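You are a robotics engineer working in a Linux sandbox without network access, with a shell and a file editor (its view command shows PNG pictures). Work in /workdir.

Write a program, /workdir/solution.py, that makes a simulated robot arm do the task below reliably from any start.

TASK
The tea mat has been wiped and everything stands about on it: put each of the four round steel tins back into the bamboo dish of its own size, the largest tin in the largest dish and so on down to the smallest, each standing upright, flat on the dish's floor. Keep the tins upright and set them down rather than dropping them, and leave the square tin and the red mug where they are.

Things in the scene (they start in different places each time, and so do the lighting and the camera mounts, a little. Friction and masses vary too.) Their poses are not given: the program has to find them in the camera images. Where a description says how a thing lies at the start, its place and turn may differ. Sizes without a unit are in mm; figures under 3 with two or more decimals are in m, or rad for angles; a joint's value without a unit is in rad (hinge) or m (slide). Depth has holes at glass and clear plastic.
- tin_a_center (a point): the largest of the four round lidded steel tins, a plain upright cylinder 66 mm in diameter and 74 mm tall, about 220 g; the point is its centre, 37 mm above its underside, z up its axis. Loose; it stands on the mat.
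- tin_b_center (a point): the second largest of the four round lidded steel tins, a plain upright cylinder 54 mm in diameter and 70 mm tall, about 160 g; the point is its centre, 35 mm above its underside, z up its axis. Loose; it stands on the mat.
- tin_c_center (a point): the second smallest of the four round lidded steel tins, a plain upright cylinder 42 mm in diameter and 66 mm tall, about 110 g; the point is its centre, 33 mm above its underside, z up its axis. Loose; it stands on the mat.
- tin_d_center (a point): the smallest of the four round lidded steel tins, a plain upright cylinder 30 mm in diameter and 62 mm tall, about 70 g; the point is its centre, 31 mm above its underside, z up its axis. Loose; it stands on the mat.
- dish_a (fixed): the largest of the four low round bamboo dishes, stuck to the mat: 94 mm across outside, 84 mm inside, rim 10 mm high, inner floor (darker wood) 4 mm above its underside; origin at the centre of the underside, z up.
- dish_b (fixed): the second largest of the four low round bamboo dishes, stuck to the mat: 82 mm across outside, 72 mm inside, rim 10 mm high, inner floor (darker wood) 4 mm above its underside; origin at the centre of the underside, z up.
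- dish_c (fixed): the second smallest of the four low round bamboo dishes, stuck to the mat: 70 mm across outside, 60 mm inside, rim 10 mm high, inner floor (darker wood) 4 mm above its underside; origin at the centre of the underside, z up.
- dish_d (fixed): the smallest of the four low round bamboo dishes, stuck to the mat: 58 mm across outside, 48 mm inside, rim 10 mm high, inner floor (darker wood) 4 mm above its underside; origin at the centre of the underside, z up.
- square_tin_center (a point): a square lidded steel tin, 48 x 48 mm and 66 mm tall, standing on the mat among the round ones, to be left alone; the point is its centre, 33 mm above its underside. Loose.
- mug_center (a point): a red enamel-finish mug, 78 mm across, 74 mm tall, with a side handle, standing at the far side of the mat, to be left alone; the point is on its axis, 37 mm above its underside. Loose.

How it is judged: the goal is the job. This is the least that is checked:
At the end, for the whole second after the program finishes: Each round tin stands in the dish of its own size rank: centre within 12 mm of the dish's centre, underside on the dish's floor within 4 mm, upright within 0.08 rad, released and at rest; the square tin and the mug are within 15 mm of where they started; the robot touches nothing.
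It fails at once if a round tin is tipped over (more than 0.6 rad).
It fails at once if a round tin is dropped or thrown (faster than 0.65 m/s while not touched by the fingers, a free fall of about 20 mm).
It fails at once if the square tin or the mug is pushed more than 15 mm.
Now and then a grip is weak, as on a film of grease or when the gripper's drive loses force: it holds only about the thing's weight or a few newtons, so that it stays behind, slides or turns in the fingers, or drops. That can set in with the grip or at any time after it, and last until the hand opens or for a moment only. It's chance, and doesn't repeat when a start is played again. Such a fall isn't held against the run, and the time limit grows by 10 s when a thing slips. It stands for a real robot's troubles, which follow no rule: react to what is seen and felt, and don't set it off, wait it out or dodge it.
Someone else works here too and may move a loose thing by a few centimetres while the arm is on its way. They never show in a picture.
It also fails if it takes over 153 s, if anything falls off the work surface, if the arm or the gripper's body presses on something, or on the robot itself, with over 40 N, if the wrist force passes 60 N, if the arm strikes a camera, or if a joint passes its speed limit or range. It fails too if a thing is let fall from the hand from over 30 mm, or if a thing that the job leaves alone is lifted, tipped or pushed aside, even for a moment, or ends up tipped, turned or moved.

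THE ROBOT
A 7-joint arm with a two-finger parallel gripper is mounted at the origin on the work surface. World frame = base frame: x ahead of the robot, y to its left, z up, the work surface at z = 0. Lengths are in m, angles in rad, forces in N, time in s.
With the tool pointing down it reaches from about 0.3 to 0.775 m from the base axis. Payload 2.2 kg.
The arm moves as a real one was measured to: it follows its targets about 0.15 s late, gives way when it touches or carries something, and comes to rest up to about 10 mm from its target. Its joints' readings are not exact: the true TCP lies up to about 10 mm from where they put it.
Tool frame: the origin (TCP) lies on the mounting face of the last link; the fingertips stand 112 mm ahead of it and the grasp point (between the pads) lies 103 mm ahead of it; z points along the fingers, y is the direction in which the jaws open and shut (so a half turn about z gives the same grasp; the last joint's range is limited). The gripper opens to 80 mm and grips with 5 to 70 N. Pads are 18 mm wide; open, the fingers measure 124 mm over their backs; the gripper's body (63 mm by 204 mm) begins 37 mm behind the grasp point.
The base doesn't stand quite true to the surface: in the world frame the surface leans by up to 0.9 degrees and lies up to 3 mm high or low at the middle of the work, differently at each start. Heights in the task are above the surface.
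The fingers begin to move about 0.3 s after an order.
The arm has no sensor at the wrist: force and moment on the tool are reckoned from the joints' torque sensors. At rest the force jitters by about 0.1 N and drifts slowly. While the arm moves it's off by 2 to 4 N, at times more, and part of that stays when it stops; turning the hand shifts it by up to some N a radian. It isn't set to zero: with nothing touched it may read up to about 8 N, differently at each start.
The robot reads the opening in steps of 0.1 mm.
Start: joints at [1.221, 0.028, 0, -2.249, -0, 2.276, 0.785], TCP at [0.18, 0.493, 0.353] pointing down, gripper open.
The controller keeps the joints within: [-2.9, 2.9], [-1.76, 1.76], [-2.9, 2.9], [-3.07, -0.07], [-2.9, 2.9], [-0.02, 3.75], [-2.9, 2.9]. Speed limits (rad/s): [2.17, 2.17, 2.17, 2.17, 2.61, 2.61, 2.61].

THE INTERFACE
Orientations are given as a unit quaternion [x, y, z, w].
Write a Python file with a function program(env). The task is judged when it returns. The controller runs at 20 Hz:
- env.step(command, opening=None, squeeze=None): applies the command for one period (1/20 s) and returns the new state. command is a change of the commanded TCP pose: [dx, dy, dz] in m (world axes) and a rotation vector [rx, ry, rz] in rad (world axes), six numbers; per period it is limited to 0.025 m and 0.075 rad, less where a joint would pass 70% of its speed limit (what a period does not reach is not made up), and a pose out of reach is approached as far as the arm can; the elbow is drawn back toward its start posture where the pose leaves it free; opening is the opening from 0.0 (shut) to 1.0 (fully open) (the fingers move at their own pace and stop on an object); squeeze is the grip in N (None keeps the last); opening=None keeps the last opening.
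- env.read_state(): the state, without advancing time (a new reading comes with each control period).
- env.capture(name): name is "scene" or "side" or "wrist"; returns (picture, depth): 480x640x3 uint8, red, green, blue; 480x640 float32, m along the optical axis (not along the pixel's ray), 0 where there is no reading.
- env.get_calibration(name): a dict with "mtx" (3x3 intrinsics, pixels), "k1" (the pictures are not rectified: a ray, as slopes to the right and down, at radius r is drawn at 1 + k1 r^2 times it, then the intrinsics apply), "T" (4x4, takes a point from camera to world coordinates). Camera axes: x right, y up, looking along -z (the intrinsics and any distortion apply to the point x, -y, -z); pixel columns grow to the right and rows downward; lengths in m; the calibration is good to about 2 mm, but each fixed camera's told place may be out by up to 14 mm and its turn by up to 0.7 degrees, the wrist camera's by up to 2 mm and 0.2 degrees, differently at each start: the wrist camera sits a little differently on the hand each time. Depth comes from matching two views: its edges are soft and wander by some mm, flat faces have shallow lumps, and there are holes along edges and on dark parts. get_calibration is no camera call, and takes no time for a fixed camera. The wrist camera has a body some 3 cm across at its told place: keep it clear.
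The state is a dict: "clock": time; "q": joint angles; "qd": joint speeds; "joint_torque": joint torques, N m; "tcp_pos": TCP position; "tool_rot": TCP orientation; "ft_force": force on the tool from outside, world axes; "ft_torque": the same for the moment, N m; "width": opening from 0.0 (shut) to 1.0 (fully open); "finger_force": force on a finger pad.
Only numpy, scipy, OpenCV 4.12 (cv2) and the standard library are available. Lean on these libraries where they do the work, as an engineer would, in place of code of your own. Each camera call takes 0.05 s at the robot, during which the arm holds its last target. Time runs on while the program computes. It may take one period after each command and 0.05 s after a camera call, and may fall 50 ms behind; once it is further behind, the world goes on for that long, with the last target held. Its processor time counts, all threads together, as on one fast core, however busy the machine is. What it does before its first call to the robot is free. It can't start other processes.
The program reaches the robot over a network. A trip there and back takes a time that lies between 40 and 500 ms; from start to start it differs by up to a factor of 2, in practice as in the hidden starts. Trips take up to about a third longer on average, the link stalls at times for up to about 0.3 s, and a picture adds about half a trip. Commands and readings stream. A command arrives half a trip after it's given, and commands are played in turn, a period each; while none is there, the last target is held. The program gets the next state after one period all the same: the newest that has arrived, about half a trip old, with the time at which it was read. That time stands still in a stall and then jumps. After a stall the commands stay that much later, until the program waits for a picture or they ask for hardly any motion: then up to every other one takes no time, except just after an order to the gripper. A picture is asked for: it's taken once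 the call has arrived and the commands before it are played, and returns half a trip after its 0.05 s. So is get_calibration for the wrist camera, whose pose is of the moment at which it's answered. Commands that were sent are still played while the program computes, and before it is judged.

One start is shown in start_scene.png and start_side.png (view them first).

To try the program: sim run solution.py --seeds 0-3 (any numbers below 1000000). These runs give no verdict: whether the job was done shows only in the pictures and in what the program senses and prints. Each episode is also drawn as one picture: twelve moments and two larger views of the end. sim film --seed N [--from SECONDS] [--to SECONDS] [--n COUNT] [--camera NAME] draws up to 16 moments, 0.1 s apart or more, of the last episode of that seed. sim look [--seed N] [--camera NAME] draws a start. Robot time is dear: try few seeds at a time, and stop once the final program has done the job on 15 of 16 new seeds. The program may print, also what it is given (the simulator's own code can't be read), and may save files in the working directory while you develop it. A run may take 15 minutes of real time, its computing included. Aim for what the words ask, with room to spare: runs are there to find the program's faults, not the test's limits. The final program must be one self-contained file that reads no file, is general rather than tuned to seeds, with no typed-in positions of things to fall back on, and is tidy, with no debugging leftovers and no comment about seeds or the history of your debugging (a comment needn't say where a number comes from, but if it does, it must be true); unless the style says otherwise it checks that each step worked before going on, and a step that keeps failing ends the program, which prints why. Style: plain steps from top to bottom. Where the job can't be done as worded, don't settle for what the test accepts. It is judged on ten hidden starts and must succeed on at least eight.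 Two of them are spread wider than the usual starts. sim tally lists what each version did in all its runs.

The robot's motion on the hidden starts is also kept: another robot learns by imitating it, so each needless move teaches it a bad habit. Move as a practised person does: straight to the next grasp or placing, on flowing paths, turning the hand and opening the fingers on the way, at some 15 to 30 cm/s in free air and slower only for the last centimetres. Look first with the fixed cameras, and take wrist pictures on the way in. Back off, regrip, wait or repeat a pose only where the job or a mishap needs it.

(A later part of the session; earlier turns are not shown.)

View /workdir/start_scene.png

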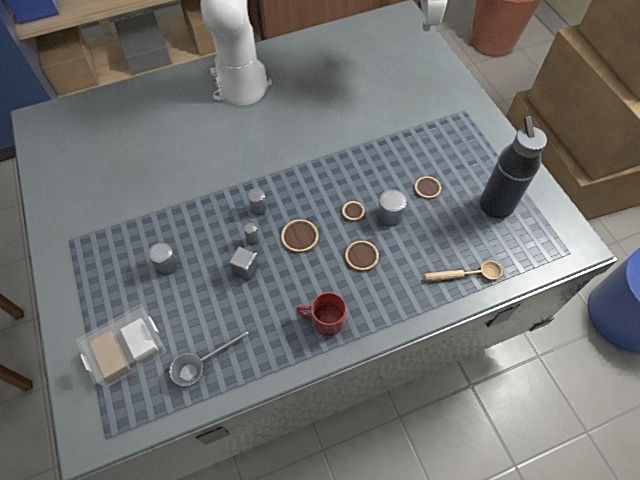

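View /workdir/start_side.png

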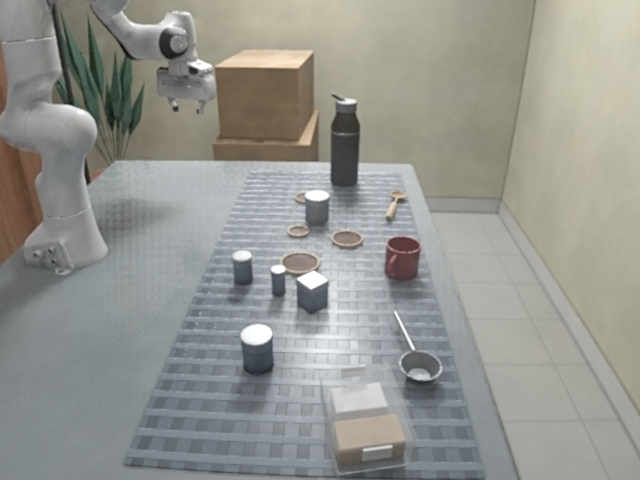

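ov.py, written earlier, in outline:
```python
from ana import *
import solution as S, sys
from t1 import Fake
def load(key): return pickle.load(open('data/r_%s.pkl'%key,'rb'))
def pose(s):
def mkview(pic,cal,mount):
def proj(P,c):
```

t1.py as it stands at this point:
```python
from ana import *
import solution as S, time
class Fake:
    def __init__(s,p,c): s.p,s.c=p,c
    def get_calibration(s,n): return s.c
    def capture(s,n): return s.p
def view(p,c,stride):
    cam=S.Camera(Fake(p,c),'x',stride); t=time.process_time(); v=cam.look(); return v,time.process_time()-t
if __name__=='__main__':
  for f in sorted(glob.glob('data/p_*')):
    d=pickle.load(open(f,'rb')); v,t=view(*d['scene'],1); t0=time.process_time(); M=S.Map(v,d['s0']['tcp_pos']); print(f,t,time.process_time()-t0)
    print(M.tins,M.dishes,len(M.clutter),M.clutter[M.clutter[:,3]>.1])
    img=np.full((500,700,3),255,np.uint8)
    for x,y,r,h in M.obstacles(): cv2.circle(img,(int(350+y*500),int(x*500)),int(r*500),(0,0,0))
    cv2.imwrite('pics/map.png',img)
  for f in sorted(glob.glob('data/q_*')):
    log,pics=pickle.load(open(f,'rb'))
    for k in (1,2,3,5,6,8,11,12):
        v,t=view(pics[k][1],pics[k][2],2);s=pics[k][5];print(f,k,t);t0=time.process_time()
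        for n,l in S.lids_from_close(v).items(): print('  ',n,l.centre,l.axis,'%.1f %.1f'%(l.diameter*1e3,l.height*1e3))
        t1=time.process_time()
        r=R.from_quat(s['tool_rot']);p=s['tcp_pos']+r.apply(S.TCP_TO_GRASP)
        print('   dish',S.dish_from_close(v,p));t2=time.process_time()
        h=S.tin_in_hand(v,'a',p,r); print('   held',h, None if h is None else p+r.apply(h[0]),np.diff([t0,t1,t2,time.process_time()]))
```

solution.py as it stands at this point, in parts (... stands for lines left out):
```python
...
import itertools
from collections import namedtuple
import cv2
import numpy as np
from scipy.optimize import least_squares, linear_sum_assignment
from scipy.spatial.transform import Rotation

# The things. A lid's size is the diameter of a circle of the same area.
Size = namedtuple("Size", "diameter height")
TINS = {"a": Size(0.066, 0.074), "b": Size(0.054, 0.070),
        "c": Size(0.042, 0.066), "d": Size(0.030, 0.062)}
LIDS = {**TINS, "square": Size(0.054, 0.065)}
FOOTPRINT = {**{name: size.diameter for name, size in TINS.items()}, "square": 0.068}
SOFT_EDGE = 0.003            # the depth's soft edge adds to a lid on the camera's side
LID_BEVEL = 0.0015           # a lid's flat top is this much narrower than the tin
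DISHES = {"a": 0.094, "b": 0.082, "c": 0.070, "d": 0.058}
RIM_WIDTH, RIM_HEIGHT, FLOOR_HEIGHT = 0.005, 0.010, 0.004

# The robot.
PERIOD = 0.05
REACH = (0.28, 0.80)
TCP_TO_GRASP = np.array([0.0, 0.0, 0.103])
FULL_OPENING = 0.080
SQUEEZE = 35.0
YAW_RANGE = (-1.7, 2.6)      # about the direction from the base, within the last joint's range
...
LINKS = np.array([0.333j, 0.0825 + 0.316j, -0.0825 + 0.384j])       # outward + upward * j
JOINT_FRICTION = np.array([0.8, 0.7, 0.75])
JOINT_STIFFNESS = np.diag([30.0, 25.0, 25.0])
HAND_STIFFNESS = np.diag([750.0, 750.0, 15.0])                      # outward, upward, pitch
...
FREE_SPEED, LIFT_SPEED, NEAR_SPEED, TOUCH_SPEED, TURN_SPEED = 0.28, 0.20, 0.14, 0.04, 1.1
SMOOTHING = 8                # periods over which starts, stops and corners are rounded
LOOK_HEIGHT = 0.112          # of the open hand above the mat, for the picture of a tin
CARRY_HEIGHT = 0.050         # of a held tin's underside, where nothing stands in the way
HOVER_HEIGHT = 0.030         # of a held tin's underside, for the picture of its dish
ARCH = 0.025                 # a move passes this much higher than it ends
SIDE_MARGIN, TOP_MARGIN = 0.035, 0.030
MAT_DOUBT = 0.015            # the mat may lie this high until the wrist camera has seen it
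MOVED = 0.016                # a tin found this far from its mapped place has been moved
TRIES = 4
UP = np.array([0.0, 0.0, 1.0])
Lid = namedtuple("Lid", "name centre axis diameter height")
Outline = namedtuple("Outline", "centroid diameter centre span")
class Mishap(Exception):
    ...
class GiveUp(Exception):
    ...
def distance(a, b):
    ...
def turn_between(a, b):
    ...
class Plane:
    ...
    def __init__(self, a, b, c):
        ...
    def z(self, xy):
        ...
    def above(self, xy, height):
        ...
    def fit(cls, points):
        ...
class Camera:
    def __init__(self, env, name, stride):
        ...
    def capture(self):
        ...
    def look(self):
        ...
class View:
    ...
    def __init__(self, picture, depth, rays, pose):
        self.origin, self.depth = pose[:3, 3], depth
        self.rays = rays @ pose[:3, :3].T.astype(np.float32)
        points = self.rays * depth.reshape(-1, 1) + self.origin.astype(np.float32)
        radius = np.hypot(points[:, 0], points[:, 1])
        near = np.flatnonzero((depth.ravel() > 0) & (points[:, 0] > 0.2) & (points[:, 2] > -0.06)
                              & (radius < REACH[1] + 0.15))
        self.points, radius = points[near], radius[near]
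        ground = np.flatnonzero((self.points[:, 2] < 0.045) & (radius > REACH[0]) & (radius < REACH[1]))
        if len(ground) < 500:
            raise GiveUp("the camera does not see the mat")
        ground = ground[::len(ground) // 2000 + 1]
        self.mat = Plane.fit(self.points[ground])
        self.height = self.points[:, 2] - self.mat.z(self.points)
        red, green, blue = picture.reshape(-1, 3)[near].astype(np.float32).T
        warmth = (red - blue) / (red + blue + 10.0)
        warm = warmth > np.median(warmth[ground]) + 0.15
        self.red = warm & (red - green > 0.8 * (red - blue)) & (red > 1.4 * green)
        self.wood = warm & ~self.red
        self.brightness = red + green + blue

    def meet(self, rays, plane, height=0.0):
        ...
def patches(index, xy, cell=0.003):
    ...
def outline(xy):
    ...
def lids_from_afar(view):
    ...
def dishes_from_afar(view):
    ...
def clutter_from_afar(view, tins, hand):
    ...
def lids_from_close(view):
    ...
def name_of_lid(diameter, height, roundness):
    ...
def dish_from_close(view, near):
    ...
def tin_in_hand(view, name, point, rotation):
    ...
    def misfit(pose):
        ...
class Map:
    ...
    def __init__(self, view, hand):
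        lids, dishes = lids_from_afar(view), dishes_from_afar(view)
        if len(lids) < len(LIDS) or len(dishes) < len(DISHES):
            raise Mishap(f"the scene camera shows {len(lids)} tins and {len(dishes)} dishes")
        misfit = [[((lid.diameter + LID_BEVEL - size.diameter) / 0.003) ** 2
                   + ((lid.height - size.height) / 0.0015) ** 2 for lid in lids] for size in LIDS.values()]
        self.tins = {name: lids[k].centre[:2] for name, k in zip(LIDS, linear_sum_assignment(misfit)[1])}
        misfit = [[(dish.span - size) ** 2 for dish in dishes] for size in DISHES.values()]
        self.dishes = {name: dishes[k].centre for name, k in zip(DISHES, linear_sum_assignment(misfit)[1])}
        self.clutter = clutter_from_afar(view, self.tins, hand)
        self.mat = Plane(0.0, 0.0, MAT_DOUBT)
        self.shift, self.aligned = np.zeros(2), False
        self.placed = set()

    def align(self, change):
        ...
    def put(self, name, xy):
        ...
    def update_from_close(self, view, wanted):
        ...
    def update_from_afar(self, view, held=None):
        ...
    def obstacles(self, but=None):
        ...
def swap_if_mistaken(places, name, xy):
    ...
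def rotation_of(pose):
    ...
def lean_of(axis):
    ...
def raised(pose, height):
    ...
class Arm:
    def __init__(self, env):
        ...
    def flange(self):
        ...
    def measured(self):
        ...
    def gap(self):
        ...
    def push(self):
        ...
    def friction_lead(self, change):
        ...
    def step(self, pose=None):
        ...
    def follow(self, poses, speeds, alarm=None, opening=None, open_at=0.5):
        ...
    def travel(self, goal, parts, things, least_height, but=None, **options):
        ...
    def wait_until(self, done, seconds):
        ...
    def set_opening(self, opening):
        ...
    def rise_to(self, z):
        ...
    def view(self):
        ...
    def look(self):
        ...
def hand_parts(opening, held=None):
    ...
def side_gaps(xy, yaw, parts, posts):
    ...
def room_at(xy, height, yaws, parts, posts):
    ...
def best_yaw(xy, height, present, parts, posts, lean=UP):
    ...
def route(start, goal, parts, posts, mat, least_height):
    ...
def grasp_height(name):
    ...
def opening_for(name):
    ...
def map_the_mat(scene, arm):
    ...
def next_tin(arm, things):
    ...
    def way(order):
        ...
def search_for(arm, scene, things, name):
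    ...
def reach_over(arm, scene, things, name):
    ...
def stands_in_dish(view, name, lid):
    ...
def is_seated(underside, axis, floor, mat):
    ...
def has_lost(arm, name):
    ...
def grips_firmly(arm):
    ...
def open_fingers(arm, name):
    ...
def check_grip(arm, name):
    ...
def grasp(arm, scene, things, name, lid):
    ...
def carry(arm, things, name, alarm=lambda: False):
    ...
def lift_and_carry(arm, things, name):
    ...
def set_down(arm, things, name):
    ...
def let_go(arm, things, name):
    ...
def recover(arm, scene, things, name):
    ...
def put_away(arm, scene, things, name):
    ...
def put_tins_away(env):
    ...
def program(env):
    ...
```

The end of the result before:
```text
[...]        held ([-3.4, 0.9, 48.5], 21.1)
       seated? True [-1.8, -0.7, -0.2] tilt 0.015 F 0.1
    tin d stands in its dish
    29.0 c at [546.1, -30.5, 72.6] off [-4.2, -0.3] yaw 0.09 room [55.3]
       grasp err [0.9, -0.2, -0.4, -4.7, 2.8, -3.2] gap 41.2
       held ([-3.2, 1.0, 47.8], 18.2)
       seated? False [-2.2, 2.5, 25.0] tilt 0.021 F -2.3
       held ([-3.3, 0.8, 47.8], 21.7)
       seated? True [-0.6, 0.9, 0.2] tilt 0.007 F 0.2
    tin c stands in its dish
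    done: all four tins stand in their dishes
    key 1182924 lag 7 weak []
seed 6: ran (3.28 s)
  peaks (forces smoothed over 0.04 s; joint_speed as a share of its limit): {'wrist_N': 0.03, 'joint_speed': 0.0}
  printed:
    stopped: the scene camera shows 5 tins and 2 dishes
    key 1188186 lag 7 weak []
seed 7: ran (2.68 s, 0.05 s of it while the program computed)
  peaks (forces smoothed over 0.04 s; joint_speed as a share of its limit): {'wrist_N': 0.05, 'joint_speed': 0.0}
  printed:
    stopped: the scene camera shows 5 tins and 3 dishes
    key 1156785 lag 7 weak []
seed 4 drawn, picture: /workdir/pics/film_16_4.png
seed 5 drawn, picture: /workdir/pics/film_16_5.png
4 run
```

```bash
cd /workdir; cat > t2.py <<'E'
from ov import *
out=[]
for key in sys.argv[1:]:
    steps,pics,cal,ev,mount=load(key); v,c=mkview(pics[0],cal,mount); im=pics[0][1][0]
    r,g,b=im.astype(np.float32).transpose(2,0,1); w=(r-b)/(r+b+10)
    idx=np.flatnonzero(v.wood&(v.height<.02)); xy=v.meet(v.points[idx]-v.origin,v.mat,.008)
    for p in S.patches(np.arange(len(idx)),xy):
        o=S.outline(xy[p]); inner=S.distance(xy[p],o.centre)<.35*o.span; B=v.brightness[idx[p]]
        print(o.centre,'%.3f %.3f'%(o.span,o.diameter),inner.mean(),np.median(B[inner]) if inner.any() else 0,np.percentile(B[~inner],75))
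    print()
    col=cv2.applyColorMap(np.clip((w+.2)/.6*255,0,255).astype(np.uint8),cv2.COLORMAP_TURBO)
    red=np.zeros_like(im); 
    uv=proj(v.points[v.wood],c).round().astype(int).clip(0,[639,479]); red[uv[:,1],uv[:,0]]=255
    uv=proj(v.points[v.red],c).round().astype(int).clip(0,[639,479]); red[uv[:,1],uv[:,0]]=(0,0,255)
    out.append(np.hstack([cv2.resize(x[130:370,150:470],None,fx=2,fy=2,interpolation=cv2.INTER_NEAREST) for x in (im[...,::-1],col,red)]))
cv2.imwrite('pics/t2.png',np.vstack(out))
E
python3 t2.py 1188186 1156785; grep -n "^def \|^class " solution.py
```

View /workdir/pics/t2.png

```text
[ 0.4585 -0.2851] 0.070 0.066 0.5934579439252337 223.0 279.0
[ 0.4698 -0.1366] 0.057 0.053 0.5860805860805861 215.0 293.0
[0.5838 0.2111] 0.093 0.087 0.10727969348659004 325.0 307.0
[0.5965 0.0589] 0.082 0.074 0.24166666666666667 249.5 269.0
[0.7926 0.2304] 0.022 0.016 0.6428571428571429 326.0 449.25
[0.8069 0.2787] 0.069 0.031 0.7931034482758621 378.5 458.0
[0.8298 0.3717] 0.055 0.050 0.599290780141844 317.0 331.0

[0.4544 0.1068] 0.097 0.093 0.5142857142857142 271.0 413.5
[ 0.4734 -0.2281] 0.062 0.057 0.5543478260869565 227.5 476.25
[0.555  0.3713] 0.082 0.078 0.5659340659340659 314.0 326.0
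[0.6236 0.2455] 0.072 0.070 0.5233463035019456 255.0 388.0
[0.7898 0.2704] 0.106 0.055 0.7286135693215339 433.0 516.5
[0.8193 0.3726] 0.061 0.053 0.6302521008403361 499.0 416.75

56:class Mishap(Exception):
60:class GiveUp(Exception):
64:def distance(a, b):
69:def turn_between(a, b):
76:class Plane:
102:class Camera:
121:class View:
151:def patches(index, xy, cell=0.003):
165:def outline(xy):
175:def lids_from_afar(view):
190:def dishes_from_afar(view):
206:def clutter_from_afar(view, tins, hand):
226:def lids_from_close(view):
248:def name_of_lid(diameter, height, roundness):
258:def dish_from_close(view, near):
280:def tin_in_hand(view, name, point, rotation):
304:class Map:
379:def swap_if_mistaken(places, name, xy):
389:def rotation_of(pose):
393:def lean_of(axis):
398:def raised(pose, height):
402:class Arm:
527:def hand_parts(opening, held=None):
538:def side_gaps(xy, yaw, parts, posts):
549:def room_at(xy, height, yaws, parts, posts):
556:def best_yaw(xy, height, present, parts, posts, lean=UP):
566:def route(start, goal, parts, posts, mat, least_height):
585:def grasp_height(name):
590:def opening_for(name):
594:def map_the_mat(scene, arm):
603:def next_tin(arm, things):
612:def search_for(arm, scene, things, name):
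623:def reach_over(arm, scene, things, name):
647:def stands_in_dish(view, name, lid):
653:def is_seated(underside, axis, floor, mat):
657:def has_lost(arm, name):
661:def grips_firmly(arm):
665:def open_fingers(arm, name):
671:def check_grip(arm, name):
678:def grasp(arm, scene, things, name, lid):
692:def carry(arm, things, name, alarm=lambda: False):
704:def lift_and_carry(arm, things, name):
721:def set_down(arm, things, name):
762:def let_go(arm, things, name):
777:def recover(arm, scene, things, name):
785:def put_away(arm, scene, things, name):
802:def put_tins_away(env):
820:def program(env):
```

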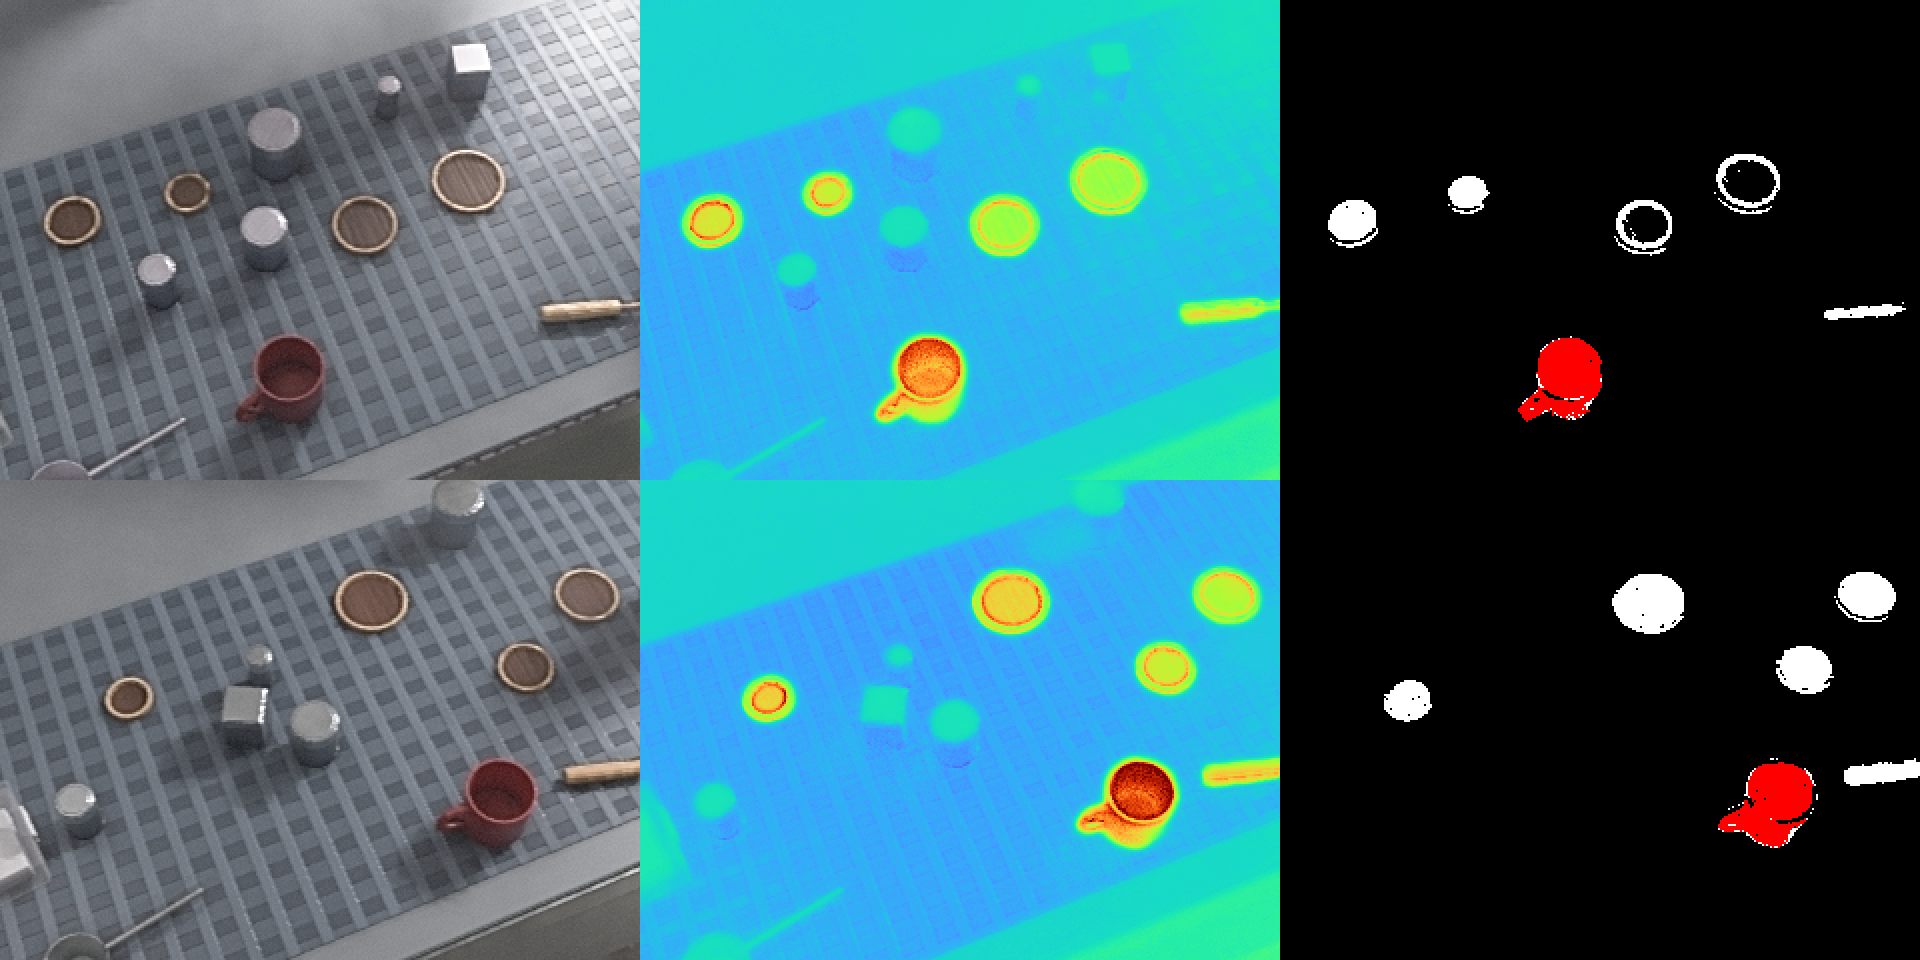

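```bash
cd /workdir; python3 - <<'E'
s=open('solution.py').read()
def rep(a,b):
    global s
    assert s.count(a)==1,a
    s=s.replace(a,b)
def between(a,b,new):
    global s
    i=s.index(a); j=s.index(b,i); s=s[:i]+new+s[j:]
between("        warmth = (red - blue) /","    def meet",'''        self.warmth = red - blue - np.median(red[ground] - blue[ground])
        self.red = red > 1.25 * green

''')
between("def dishes_from_afar","def clutter_from_afar",'''def match_rims(xy, values, cell):
    """For each dish, how well its rim fits the values at each place; and a function from cell to place."""
    corner = xy.min(0)
    cells = np.round((xy - corner) / cell).astype(int)
    shape = cells.max(0) + 1
    flat = np.ravel_multi_index(cells.T, shape)
    total, count = (cv2.GaussianBlur(np.bincount(flat, w, shape.prod()).reshape(shape).astype(np.float32), (3, 3), 0)
                    for w in (values, None))
    picture = total / np.maximum(count, 0.1)
    steps = np.arange(-round(0.056 / cell), round(0.056 / cell) + 1) * cell
    scores = []
    for diameter in DISHES.values():
        outside = np.hypot(*np.meshgrid(steps, steps)) - diameter / 2
        rim, mat = (np.exp(-((outside - middle) / 0.003) ** 2) for middle in (-RIM_WIDTH / 2, RIM_WIDTH))
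        scores.append(cv2.filter2D(picture, -1, rim / rim.sum() - mat / mat.sum(), borderType=cv2.BORDER_CONSTANT))
    return np.array(scores), corner + cell * np.moveaxis(np.indices(shape), 0, -1)


def dishes_from_afar(view):
    """The places of the four dishes, by name, from the warm colour of their rims in a scene picture."""
    low = (view.height < 0.025) & ~view.red
    scores, places = match_rims(view.meet(view.points[low] - view.origin, view.mat, RIM_HEIGHT), view.warmth[low], 0.0025)
    best = scores.max(0) * (np.linalg.norm(places, axis=-1) < REACH[1])
    centres, fits = [], []
    for _ in DISHES:
        peak = np.unravel_index(np.argmax(best), best.shape)
        if best[peak] < 10.0:
            raise Mishap(f"the scene camera shows only {len(centres)} dishes")
        away = distance(places, places[peak])
        centres.append(places[peak])
        fits.append(scores[:, away < 0.004].max(1) / best[peak])
        best[away < DISHES["d"]] = 0.0
    return {name: centres[k] for name, k in zip(DISHES, linear_sum_assignment(np.transpose(fits), maximize=True)[1])}


''')
rep('"""For each dish, how well its rim fits the values at each place; and a function from cell to place."""','"""On a grid seen from above: for each dish, how well a rim of high values fits; and the grid\'s places."""')
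between("def dish_from_close","def tin_in_hand",'''def dish_from_close(view, near):
    """The dish at about this place in a wrist picture, by its raised rim: its name and the centre of its floor."""
    index = np.flatnonzero((distance(view.points, near) < 0.09) & (view.height < RIM_HEIGHT + 0.004))
    if len(index) < 500:
        return None, None
    xy, height = view.points[index, :2].astype(float), view.height[index]
    on_rim = height > RIM_HEIGHT - 0.002
    scores, places = match_rims(xy, on_rim, 0.002)
    scores *= distance(places, near) < 0.045
    size, *peak = np.unravel_index(np.argmax(scores), scores.shape)
    if scores.max() < 0.15:
        return None, None
    centre, radius = places[tuple(peak)], (list(DISHES.values())[size] - RIM_WIDTH) / 2
    rim = xy[on_rim & (np.abs(distance(xy, centre) - radius) < 0.006)]
    *centre, radius = least_squares(lambda c: distance(rim, c) - c[2], [*centre, radius],
                                    loss="soft_l1", f_scale=0.003, x_scale=0.01).x
    name = min(DISHES, key=lambda n: abs(DISHES[n] - RIM_WIDTH - 2 * radius))
    floor = height[~on_rim & (distance(xy, centre) < radius - RIM_WIDTH)]
    if len(floor) < 30 or np.median(floor) < FLOOR_HEIGHT / 2:
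        return None, None
    return name, view.mat.above(centre, np.median(floor))


''')
rep('''        lids, dishes = lids_from_afar(view), dishes_from_afar(view)
        if len(lids) < len(LIDS) or len(dishes) < len(DISHES):
            raise Mishap(f"the scene camera shows {len(lids)} tins and {len(dishes)} dishes")
''','''        lids = lids_from_afar(view)
        if len(lids) < len(LIDS):
            raise Mishap(f"the scene camera shows only {len(lids)} tins")
''')
between("        misfit = [[(dish.span","        self.clutter =","        self.dishes = dishes_from_afar(view)\n")
open('solution.py','w').write(s)
E
cat > probe3.py <<'E'
import pickle
def program(env):
    s=env.read_state(); c=env.get_calibration('scene'); p=env.capture('scene')
    k=int(abs(c['T'][0,3])*1e6); print(k)
    pickle.dump({'s0':s,'scene':(p,c)},open('data/s_%d.pkl'%k,'wb'))
E
sim run probe3.py --seeds 100-129 | grep -v "peaks\|printed\|drawn" | paste - - | head -40
cat > t3.py <<'E'
from ov import *
import time
from t1 import view
items=[]
for f in sorted(glob.glob('data/s_*')+glob.glob('data/p_*')):
    d=pickle.load(open(f,'rb')); items.append((f,d['scene'][0],d['scene'][1],d['s0']))
for k in ('1188186','1156785'):
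    steps,pics,cal,ev,mount=load(k); items.append((k,pics[0][1],cal['scene'],pics[0][2]))
tiles=[]
for f,p,c,s in items:
    v,t=view(p,c,1); t0=time.process_time(); im=p[0][...,::-1].copy()
    try: M=S.Map(v,s['tcp_pos'])
    except S.Mishap as e: print(f,e); tiles.append(im[110:350,130:510]); continue
    t=time.process_time()-t0
    L=S.lids_from_afar(v); 
    mis=np.array([[((l.diameter+S.LID_BEVEL-z.diameter)/.003)**2+((l.height-z.height)/.0015)**2 for l in L] for z in S.LIDS.values()])
    import itertools
    cs=sorted(sum(mis[i,j] for i,j in enumerate(pm)) for pm in itertools.permutations(range(len(L)),5))
    low=(v.height<.025)&~v.red; sc,pl=S.match_rims(v.meet(v.points[low]-v.origin,v.mat,.01),v.warmth[low],.0025)
    fit=[sc[:,S.distance(pl,xy)<.004].max(1) for xy in M.dishes.values()]
    b=sc.max(0)*(np.linalg.norm(pl,axis=-1)<.8)
    for xy in M.dishes.values(): b[S.distance(pl,xy)<.058]=0
    by={n:min(L,key=lambda l:S.distance(l.centre,xy)) for n,xy in M.tins.items()}
    print(f[5:],'%.2f'%t,len(L),'cost %.0f %.0f'%(cs[0],cs[1]),' '.join('%.0f/%.1f'%(l.diameter*1e3,l.height*1e3) for l in by.values()),'| dish',[int(x[i]) for i,x in enumerate(fit)],'2nd %.2f'%max(np.delete(x,i).max()/x[i] for i,x in enumerate(fit)),'next',int(b.max()), 'rmax %.2f'%max(np.hypot(*x) for x in [*M.tins.values(),*M.dishes.values()]))
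    for n,xy in M.tins.items(): cv2.putText(im,n[0],tuple(proj(v.mat.above(xy,.07)[None],c)[0].astype(int)+[-4,4]),0,.5,(0,0,255),1)
    for n,xy in M.dishes.items(): cv2.putText(im,n[0],tuple(proj(v.mat.above(xy,.01)[None],c)[0].astype(int)+[-4,4]),0,.5,(0,255,0),1)
    tiles.append(im[110:350,130:510])
while len(tiles)%20: tiles.append(tiles[0]*0)
for i in range(0,len(tiles),20): cv2.imwrite('pics/sv%d.png'%(i//20),np.vstack([np.hstack(tiles[j:j+4]) for j in range(i,i+20,4)]))
E
OMP_NUM_THREADS=1 python3 t3.py
```

```text
seed 100: ran (1.73 s)	    1216732
seed 101: ran (1.63 s)	    1191986
seed 102: ran (1.6 s)	    1199543
seed 103: ran (1.67 s)	    1161108
seed 104: ran (1.68 s)	    1208411
seed 105: ran (1.6 s)	    1182563
seed 106: ran (1.77 s)	    1155434
seed 107: ran (1.65 s)	    1204965
seed 108: ran (1.77 s)	    1168911
seed 109: ran (1.77 s)	    1183881
seed 110: ran (1.75 s)	    1150776
seed 111: ran (1.63 s)	    1180305
seed 112: ran (1.62 s)	    1187705
seed 113: ran (1.58 s)	    1197195
seed 114: ran (1.71 s)	    1181189
seed 115: ran (1.65 s)	    1204452
seed 116: ran (1.65 s)	    1190331
seed 117: ran (1.61 s)	    1183768
seed 118: ran (1.67 s)	    1165655
seed 119: ran (1.7 s)	    1184615
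seed 120: ran (1.72 s)	    1194258
seed 121: ran (1.7 s)	    1178192
seed 122: ran (1.71 s)	    1165097
seed 123: ran (1.72 s)	    1189150
seed 124: ran (1.77 s)	    1211964
seed 125: ran (1.77 s)	    1159870
seed 126: ran (1.6 s)	    1180601
seed 127: ran (1.59 s)	    1168451
seed 128: ran (1.61 s)	    1193334
seed 129: ran (1.67 s)	    1184650
30 run	
p_0_1192372.pkl 0.19 5 cost 7 40 64/75.3 50/70.7 39/65.2 27/59.3 54/63.3 | dish [32, 29, 31, 33] 2nd 0.82 next 9 rmax 0.70
p_1_1174178.pkl 0.16 5 cost 13 41 68/75.6 51/72.7 44/66.5 28/58.8 54/64.6 | dish [32, 31, 32, 30] 2nd 0.75 next 7 rmax 0.71
p_2_1186228.pkl 0.16 5 cost 6 27 67/75.5 51/68.8 40/68.3 31/61.4 52/64.1 | dish [29, 31, 30, 30] 2nd 0.76 next 7 rmax 0.70
p_3_1172769.pkl 0.15 5 cost 9 35 64/75.7 51/71.2 35/67.8 27/62.4 49/65.3 | dish [23, 25, 23, 23] 2nd 0.73 next 6 rmax 0.67
p_4_1197755.pkl 0.19 5 cost 7 36 64/75.1 54/71.6 35/65.9 29/61.2 55/64.9 | dish [25, 25, 25, 21] 2nd 0.78 next 8 rmax 0.68
p_5_1182924.pkl 0.15 5 cost 9 34 65/76.8 51/72.1 41/65.8 32/60.4 52/66.4 | dish [28, 26, 28, 29] 2nd 0.75 next 8 rmax 0.68
s_1150776.pkl 0.17 5 cost 21 45 63/77.0 57/74.7 36/68.3 29/62.0 52/65.4 | dish [28, 28, 29, 28] 2nd 0.69 next 9 rmax 0.72
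s_1155434.pkl 0.19 5 cost 10 24 60/72.7 56/72.2 45/65.3 29/60.9 56/66.1 | dish [28, 28, 28, 30] 2nd 0.72 next 8 rmax 0.67
s_1159870.pkl 0.17 5 cost 11 36 60/73.8 49/72.3 42/67.1 28/59.4 51/66.8 | dish [29, 28, 30, 31] 2nd 0.69 next 8 rmax 0.71
s_1161108.pkl 0.17 5 cost 8 23 60/75.4 52/70.4 38/66.0 24/61.7 51/67.1 | dish [26, 22, 27, 26] 2nd 0.83 next 8 rmax 0.69
s_1165097.pkl 0.17 5 cost 23 41 64/78.9 52/70.7 36/67.0 28/57.8 54/66.5 | dish [28, 29, 28, 29] 2nd 0.78 next 6 rmax 0.72
s_1165655.pkl 0.17 5 cost 7 35 66/75.7 49/71.6 43/67.1 26/62.5 54/65.3 | dish [24, 24, 25, 22] 2nd 0.72 next 8 rmax 0.70
s_1168451.pkl 0.16 5 cost 12 26 58/75.4 53/70.1 38/69.2 28/62.0 52/67.0 | dish [31, 31, 31, 26] 2nd 0.80 next 11 rmax 0.71
s_1168911.pkl 0.17 5 cost 7 35 66/76.7 50/71.5 41/65.3 27/60.8 55/65.2 | dish [28, 26, 30, 27] 2nd 0.76 next 10 rmax 0.66
s_1178192.pkl 0.17 5 cost 12 30 66/75.7 53/70.9 39/69.2 29/65.0 52/67.0 | dish [26, 27, 29, 28] 2nd 0.80 next 7 rmax 0.69
s_1180305.pkl 0.17 5 cost 11 21 62/74.9 51/70.7 40/66.9 30/59.7 49/68.4 | dish [28, 27, 29, 29] 2nd 0.75 next 6 rmax 0.68
s_1180601.pkl 0.17 5 cost 21 37 66/78.3 51/71.1 41/70.3 30/61.3 54/67.3 | dish [20, 22, 20, 20] 2nd 0.76 next 4 rmax 0.72
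s_1181189.pkl 0.17 5 cost 10 41 66/75.4 53/73.1 40/68.7 29/61.2 53/66.1 | dish [28, 32, 31, 32] 2nd 0.77 next 8 rmax 0.62
s_1182563.pkl 0.17 5 cost 7 25 62/77.0 51/70.6 41/64.9 27/61.6 50/66.5 | dish [27, 29, 29, 26] 2nd 0.78 next 9 rmax 0.61
s_1183768.pkl 0.17 5 cost 5 28 64/75.1 50/70.1 38/65.5 32/61.7 49/64.8 | dish [23, 24, 23, 24] 2nd 0.75 next 7 rmax 0.70
s_1183881.pkl 0.17 5 cost 18 43 58/73.7 50/72.2 38/64.6 24/58.6 53/66.5 | dish [28, 29, 28, 30] 2nd 0.77 next 6 rmax 0.71
s_1184615.pkl 0.14 5 cost 10 22 67/74.8 51/70.5 36/65.4 24/61.4 51/67.6 | dish [22, 22, 24, 29] 2nd 0.78 next 8 rmax 0.67
s_1184650.pkl 0.17 5 cost 17 44 61/74.4 53/72.0 41/69.7 29/58.0 51/65.8 | dish [25, 23, 25, 25] 2nd 0.75 next 6 rmax 0.71
s_1187705.pkl 0.17 5 cost 16 50 65/75.4 46/73.6 39/66.3 30/62.4 58/66.0 | dish [26, 26, 30, 28] 2nd 0.80 next 6 rmax 0.69
s_1189150.pkl 0.17 5 cost 8 21 61/76.1 53/70.2 43/64.7 31/63.5 51/67.3 | dish [21, 25, 27, 27] 2nd 0.76 next 6 rmax 0.65
s_1190331.pkl 0.16 5 cost 10 36 64/75.9 52/72.4 39/66.3 32/59.6 55/66.4 | dish [29, 28, 28, 26] 2nd 0.78 next 9 rmax 0.63
s_1191986.pkl 0.17 5 cost 12 28 63/76.1 55/69.2 36/68.6 27/59.5 55/65.6 | dish [26, 28, 28, 27] 2nd 0.70 next 5 rmax 0.67
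s_1193334.pkl 0.14 5 cost 6 24 64/75.4 53/69.1 40/68.8 30/62.7 50/65.1 | dish [22, 25, 24, 24] 2nd 0.71 next 7 rmax 0.68
s_1194258.pkl 0.17 5 cost 14 21 64/72.3 56/71.1 43/65.4 29/61.0 54/69.5 | dish [29, 28, 29, 29] 2nd 0.79 next 8 rmax 0.68
s_1197195.pkl 0.16 5 cost 15 33 61/76.5 53/68.3 41/65.8 27/57.8 55/64.1 | dish [25, 24, 26, 28] 2nd 0.75 next 7 rmax 0.67
s_1199543.pkl 0.16 5 cost 7 13 64/72.8 56/68.8 40/67.4 29/60.7 51/67.5 | dish [30, 30, 29, 31] 2nd 0.74 next 7 rmax 0.70
s_1204452.pkl 0.15 5 cost 4 27 65/74.4 53/69.8 42/63.8 27/60.5 52/64.7 | dish [29, 28, 26, 28] 2nd 0.73 next 6 rmax 0.68
s_1204965.pkl 0.17 5 cost 6 20 68/74.2 52/68.8 40/68.7 29/61.3 55/65.6 | dish [27, 24, 17, 20] 2nd 0.78 next 7 rmax 0.71
s_1208411.pkl 0.16 5 cost 13 27 66/75.0 47/69.6 42/69.1 24/61.5 50/66.3 | dish [31, 31, 29, 30] 2nd 0.75 next 7 rmax 0.64
s_1211964.pkl 0.16 5 cost 15 31 67/75.8 53/72.4 45/66.8 26/60.5 53/68.8 | dish [31, 30, 33, 31] 2nd 0.80 next 7 rmax 0.69
s_1216732.pkl 0.16 5 cost 13 16 65/75.7 51/69.3 38/67.7 27/59.4 52/68.6 | dish [19, 21, 24, 25] 2nd 0.79 next 8 rmax 0.73
86 0.15 5 cost 18 23 65/74.9 53/71.8 39/65.4 30/62.0 57/70.5 | dish [21, 20, 22, 20] 2nd 0.78 next 6 rmax 0.63
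85 0.15 5 cost 14 34 65/77.4 49/70.5 35/67.8 29/59.6 54/66.1 | dish [27, 22, 24, 27] 2nd 0.77 next 7 rmax 0.69
```

View /workdir/pics/sv0.png

View /workdir/pics/sv1.png

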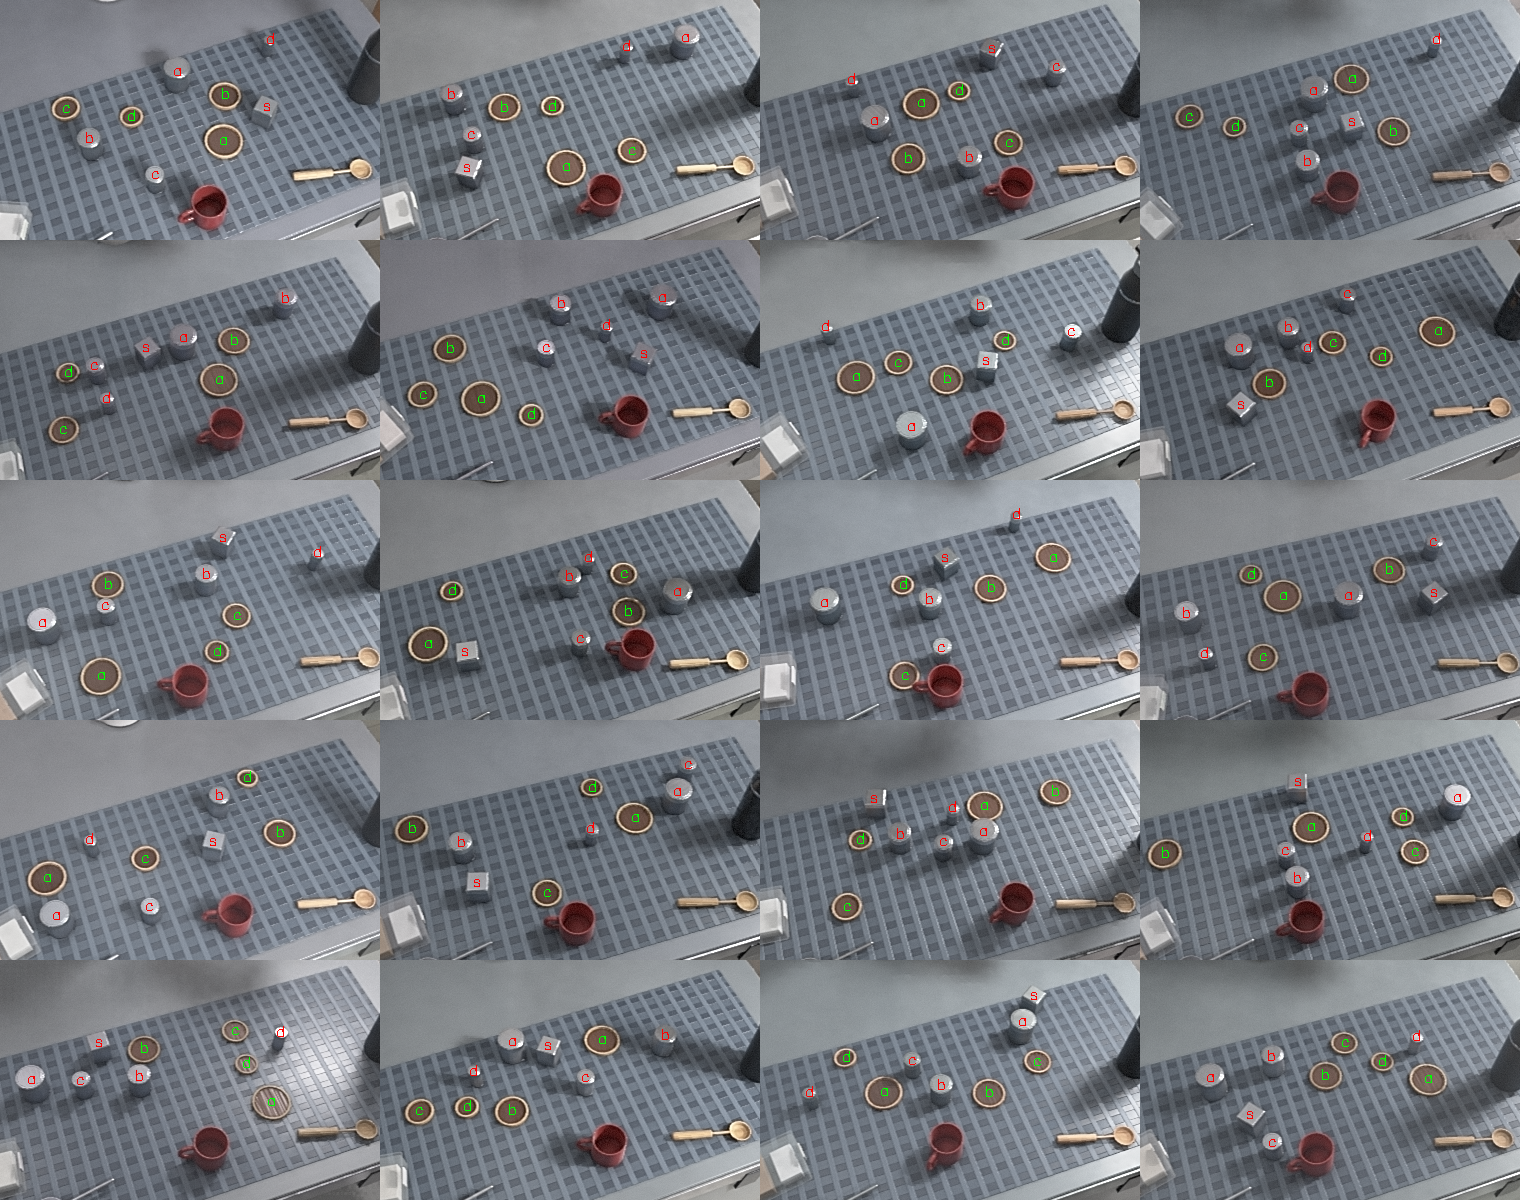

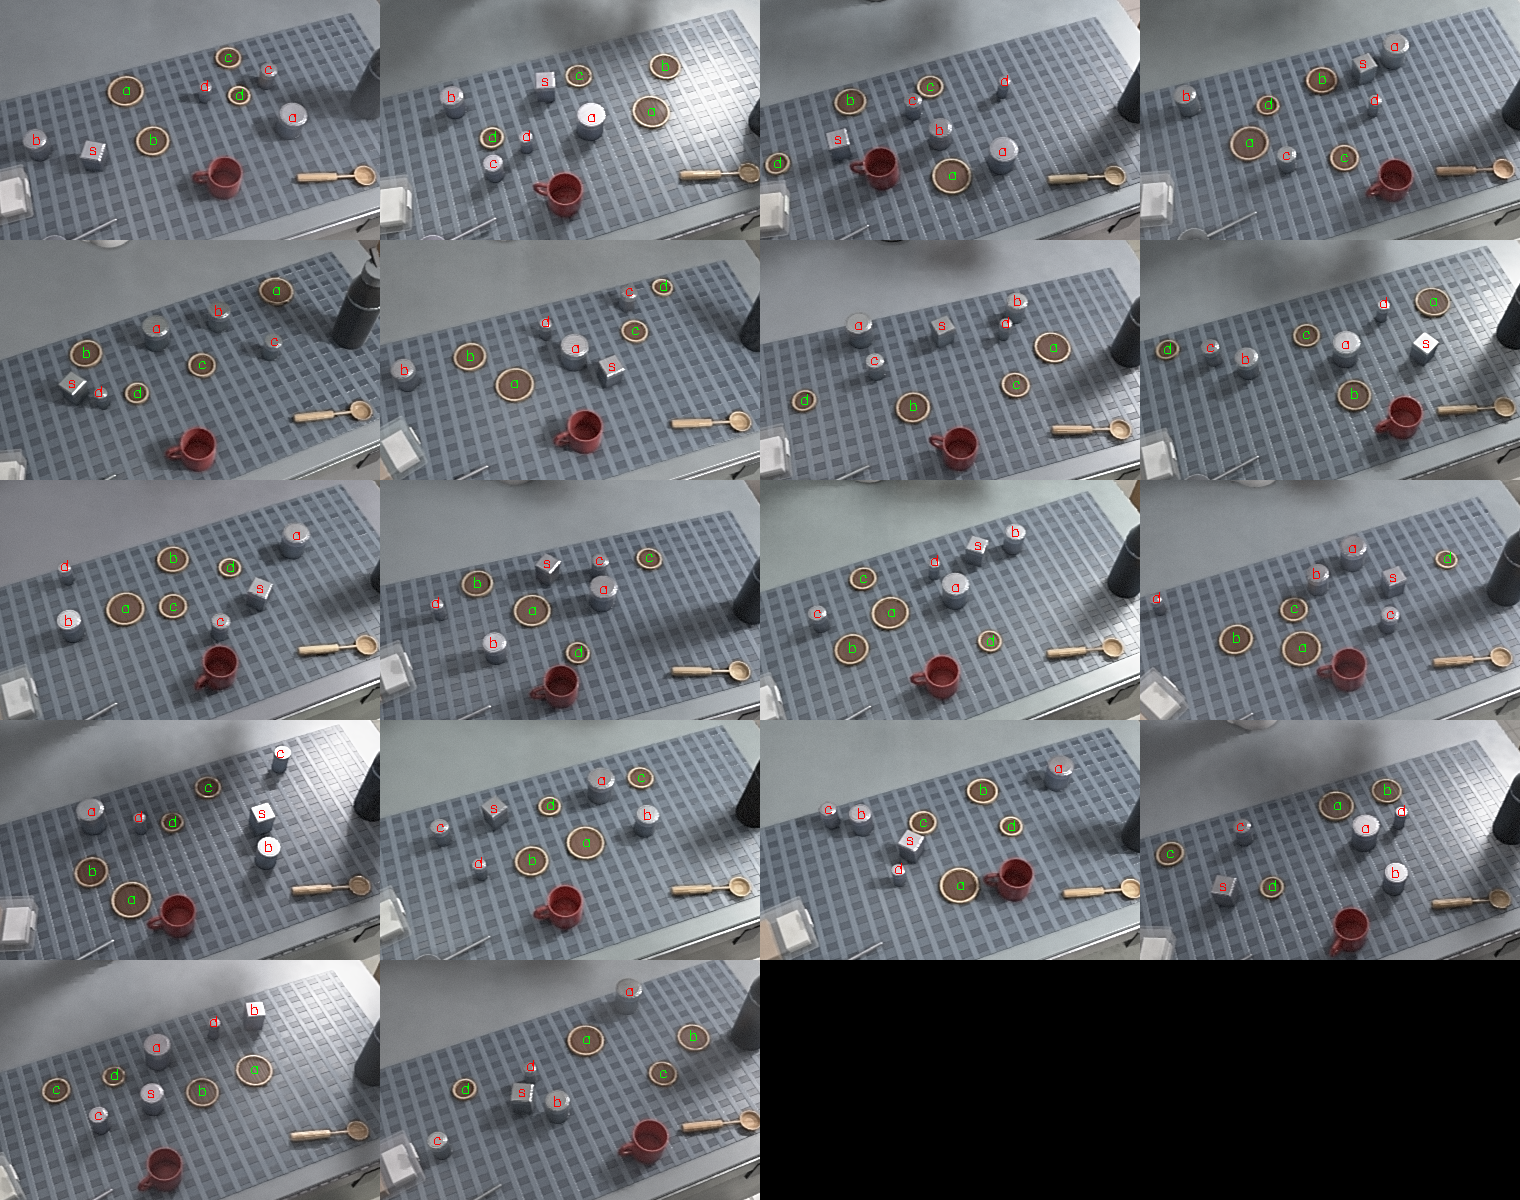

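```bash
cd /workdir; cat > t4.py <<'E'
from ov import *
import time
from t1 import view
items=[]
for f in sorted(glob.glob('data/s_*')+glob.glob('data/p_*')):
    d=pickle.load(open(f,'rb')); items.append((f,d['scene'][0],d['scene'][1],d['s0']))
for k in ('1188186','1156785'):
    steps,pics,cal,ev,mount=load(k); items.append((k,pics[0][1],cal['scene'],pics[0][2]))
def squareness(view,pic,lid):
    toward=lid.centre-view.origin; toward/=np.linalg.norm(toward)
    idx=np.flatnonzero(np.linalg.norm(np.cross(view.rays,toward),axis=1)<.04)
    z=(view.meet(view.rays[idx],view.mat,lid.height)-lid.centre[:2])@[1,1j]
    g=np.log(pic.astype(np.float32)+20)
    e=np.sqrt(np.hypot(cv2.Sobel(g,-1,1,0),cv2.Sobel(g,-1,0,1)).max(2)).ravel()[idx]
    st=np.arange(-.006,.0061,.0015); z=z-(st[:,None]+1j*st).reshape(-1,1)
    def fit(d):
        w=np.exp(-(d/.0015)**2); return ((w@e)/w.sum(-1)).max()
    t=z*np.exp(1j*np.arange(0,np.pi/2,np.pi/24))[:,None,None]
    return np.log(fit(np.maximum(abs(t.real),abs(t.imag))-.024)/fit(abs(z)-.027))
res=[]
for f,p,c,s in items:
    v,t=view(p,c,1); M=S.Map(v,s['tcp_pos']); L=S.lids_from_afar(v)
    by={n:min(L,key=lambda l:S.distance(l.centre,xy)) for n,xy in M.tins.items()}
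    b,q=by['b'],by['square']
    if f=='1188186': b,q=q,b
    t=time.process_time(); r=(squareness(v,p[0],b),squareness(v,p[0],q),b.height*1e3,q.height*1e3); res.append(r)
    print(f,np.round(r,2),'%.2f'%(time.process_time()-t))
res=np.array(res); d=np.c_[res[:,1]-res[:,0],res[:,2]-res[:,3]]; print(d.mean(0),d.std(0),d.min(0))
E
OMP_NUM_THREADS=1 python3 t4.py
```

```text
data/p_0_1192372.pkl [-0.18  0.1  70.7  63.27] 0.27
data/p_1_1174178.pkl [-0.11  0.19 72.66 64.59] 0.18
data/p_2_1186228.pkl [-0.2  -0.02 68.81 64.13] 0.18
data/p_3_1172769.pkl [-0.28  0.14 71.24 65.32] 0.20
data/p_4_1197755.pkl [-0.08  0.16 71.58 64.91] 0.20
data/p_5_1182924.pkl [-0.13  0.14 72.09 66.44] 0.19
data/s_1150776.pkl [-0.14  0.16 74.75 65.4 ] 0.25
data/s_1155434.pkl [-0.14  0.21 72.16 66.07] 0.21
data/s_1159870.pkl [-0.19  0.09 72.26 66.79] 0.25
data/s_1161108.pkl [-0.12  0.18 70.36 67.13] 0.23
data/s_1165097.pkl [-0.17  0.09 70.67 66.49] 0.23
data/s_1165655.pkl [-0.18  0.19 71.63 65.27] 0.21
data/s_1168451.pkl [-0.17  0.17 70.13 66.96] 0.22
data/s_1168911.pkl [-0.11  0.2  71.52 65.22] 0.24
data/s_1178192.pkl [-0.09  0.1  70.92 66.98] 0.25
data/s_1180305.pkl [-0.23  0.11 70.74 68.39] 0.25
data/s_1180601.pkl [-0.23  0.19 71.07 67.29] 0.24
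data/s_1181189.pkl [-0.1   0.17 73.12 66.09] 0.26
data/s_1182563.pkl [-0.22  0.17 70.56 66.52] 0.24
data/s_1183768.pkl [-0.15  0.23 70.09 64.85] 0.23
data/s_1183881.pkl [-0.16  0.21 72.19 66.47] 0.24
data/s_1184615.pkl [-0.18  0.18 70.47 67.64] 0.26
data/s_1184650.pkl [-0.16  0.2  71.98 65.79] 0.26
data/s_1187705.pkl [-0.18  0.13 73.64 66.04] 0.22
data/s_1189150.pkl [-0.08  0.16 70.17 67.29] 0.22
data/s_1190331.pkl [-0.15  0.16 72.36 66.44] 0.18
data/s_1191986.pkl [-0.13  0.13 69.17 65.61] 0.21
data/s_1193334.pkl [-0.19  0.15 69.12 65.07] 0.21
data/s_1194258.pkl [-0.24  0.13 71.11 69.47] 0.22
data/s_1197195.pkl [-0.18  0.08 68.31 64.06] 0.21
data/s_1199543.pkl [-0.13  0.17 68.81 67.51] 0.21
data/s_1204452.pkl [-0.15  0.08 69.82 64.67] 0.22
data/s_1204965.pkl [-0.33  0.21 68.76 65.58] 0.20
data/s_1208411.pkl [-0.24  0.02 69.56 66.33] 0.18
data/s_1211964.pkl [-0.18  0.09 72.42 68.84] 0.16
data/s_1216732.pkl [-0.26  0.19 69.34 68.59] 0.19
1188186 [-0.25  0.13 70.51 71.75] 0.19
1156785 [-0.21  0.14 70.53 66.12] 0.24
[0.3202 4.5771] [0.0708 2.1253] [ 0.1791 -1.2421]
```

```bash
cd /workdir; python3 - <<'E'
s=open('solution.py').read()
def rep(a,b):
    global s
    assert s.count(a)==1,a
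    s=s.replace(a,b)
rep("self.origin, self.depth = pose[:3, 3], depth","self.origin, self.picture, self.depth = pose[:3, 3], picture, depth")
rep("def match_rims(",'''def squareness(view, lid):
    """How much better the picture's edges round a lid fit the square tin than the round one of like size."""
    toward = (lid.centre - view.origin) / np.linalg.norm(lid.centre - view.origin)
    index = np.flatnonzero(view.rays @ toward > np.cos(0.035) * np.linalg.norm(view.rays, axis=1))
    light = np.log(view.picture.astype(np.float32) + 20.0)
    slopes = [cv2.Sobel(light, -1, *order).reshape(-1, 3)[index] for order in ((1, 0), (0, 1))]
    edges = np.sqrt(np.hypot(*slopes).max(1))
    shifts = np.linspace(-0.006, 0.006, 7)
    offsets = (view.meet(view.rays[index], view.mat, lid.height) - lid.centre[:2]) @ [1, 1j]
    offsets = (offsets - (shifts[:, None] + 1j * shifts).reshape(-1, 1)).astype(np.complex64)
    turned = offsets * np.exp(1j * np.arange(10, dtype=np.float32) * np.pi / 20)[:, None, None]

    def fit(off_outline):
        weights = np.maximum(1.0 - np.abs(off_outline) / 0.0027, 0.0)
        return np.max(weights @ edges / weights.sum(-1))

    return (fit(np.maximum(np.abs(turned.real), np.abs(turned.imag)) - SQUARE_SIDE / 2)
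            / fit(np.abs(offsets) - TINS["b"].diameter / 2))


def match_rims(''')
rep('''        self.tins = {name: lids[k].centre[:2] for name, k in zip(LIDS, linear_sum_assignment(misfit)[1])}
''','''        lids = {name: lids[k] for name, k in zip(LIDS, linear_sum_assignment(misfit)[1])}
        lids["b"], lids["square"] = sorted((lids["b"], lids["square"]), key=lambda lid: squareness(view, lid))
        self.tins = {name: lid.centre[:2] for name, lid in lids.items()}
''')
rep('LIDS = {**TINS, "square": Size(0.054, 0.065)}\nFOOTPRINT = {**{name: size.diameter for name, size in TINS.items()}, "square": 0.068}',
'SQUARE_SIDE = 0.048\nLIDS = {**TINS, "square": Size(SQUARE_SIDE * 2 / np.sqrt(np.pi), 0.066)}\nFOOTPRINT = {**{name: size.diameter for name, size in TINS.items()}, "square": SQUARE_SIDE * np.sqrt(2)}')
open('solution.py','w').write(s)
t=open('t4.py').read().replace("squareness(v,p[0],","S.squareness(v,").replace("    if f=='1188186': b,q=q,b\n","")
open('t4.py','w').write(t)
E
OMP_NUM_THREADS=1 python3 t4.py | tail -4
cat > t5.py <<'E'
from ov import *
import time
for f in sorted(glob.glob('data/r_*')):
    steps,pics,cal,ev,mount=load(f[7:-4]); out=[]
    for e in ev:
        if e[0] not in('let_go','set_down'): continue
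        name=e[1][0]; pic=pics[e[3]]; v,c=mkview(pic,cal,mount)
        r=R.from_quat(pic[2]['tool_rot']);p=pic[2]['tcp_pos']+r.apply(S.TCP_TO_GRASP)
        t=time.process_time(); dn,fl=S.dish_from_close(v,p); t=time.process_time()-t
        if e[0]=='set_down': f0=fl; d0=dn
        else: out.append('%s%s%s %s'%(name,d0,dn,None if fl is None or f0 is None else np.round((fl-f0)*1e3,1)))
    if out: print(f,out,'%.3f'%t)
E
OMP_NUM_THREADS=1 python3 t5.py
```

```text
data/s_1216732.pkl [ 0.76  1.17 69.34 68.59] 0.04
1188186 [ 0.8   1.12 70.51 71.75] 0.03
1156785 [ 0.83  1.14 70.53 66.12] 0.04
[0.3041 4.5771] [0.0691 2.1253] [ 0.1316 -1.2421]
data/r_1172769.pkl ['ddd [-1.4  0.7 -0.3]', 'bbb [-3.4 -0.2 -2.3]', 'aaa [-3.1 -0.2  1.8]', 'ccc [-1.8  2.2 -1.4]'] 0.020
data/r_1174178.pkl ['ddd [-0.6  1.7 -0.4]', 'bbb [-1.7  0.9 -0.6]', 'ccc [-1.9 -0.1 -1.5]', 'aaa [-1.1  1.1 -0.7]'] 0.019
data/r_1182924.pkl ['aaa [-0.5  1.2 -0.5]', 'bbb [-0.7  2.2 -0.8]', 'ddd [-0.7  0.7 -0.7]', 'ccc [ 0.1  1.1 -0.1]'] 0.018
data/r_1186228.pkl ['ccc [-1.8  1.1 -1.2]', 'bbb [-0.4  0.7 -0.1]', 'aaa [-3.3  0.9 -0.7]', 'ddd [-0.1  0.  -0.1]'] 0.029
data/r_1192372.pkl ['ddd [-2.4 -0.1 -0.5]', 'bbb [-2.7 -0.2 -1.2]', 'aaa [-2.3 -0.2 -1.6]', 'ccc [-1.   0.6  1.6]'] 0.020
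data/r_1197755.pkl ['bbb [-1.4  1.1 -0.3]', 'aaa [-0.8  0.3 -0.6]', 'ddd [-0.1  1.  -0.3]', 'ccc [-1.4  1.  -1.4]'] 0.020
```

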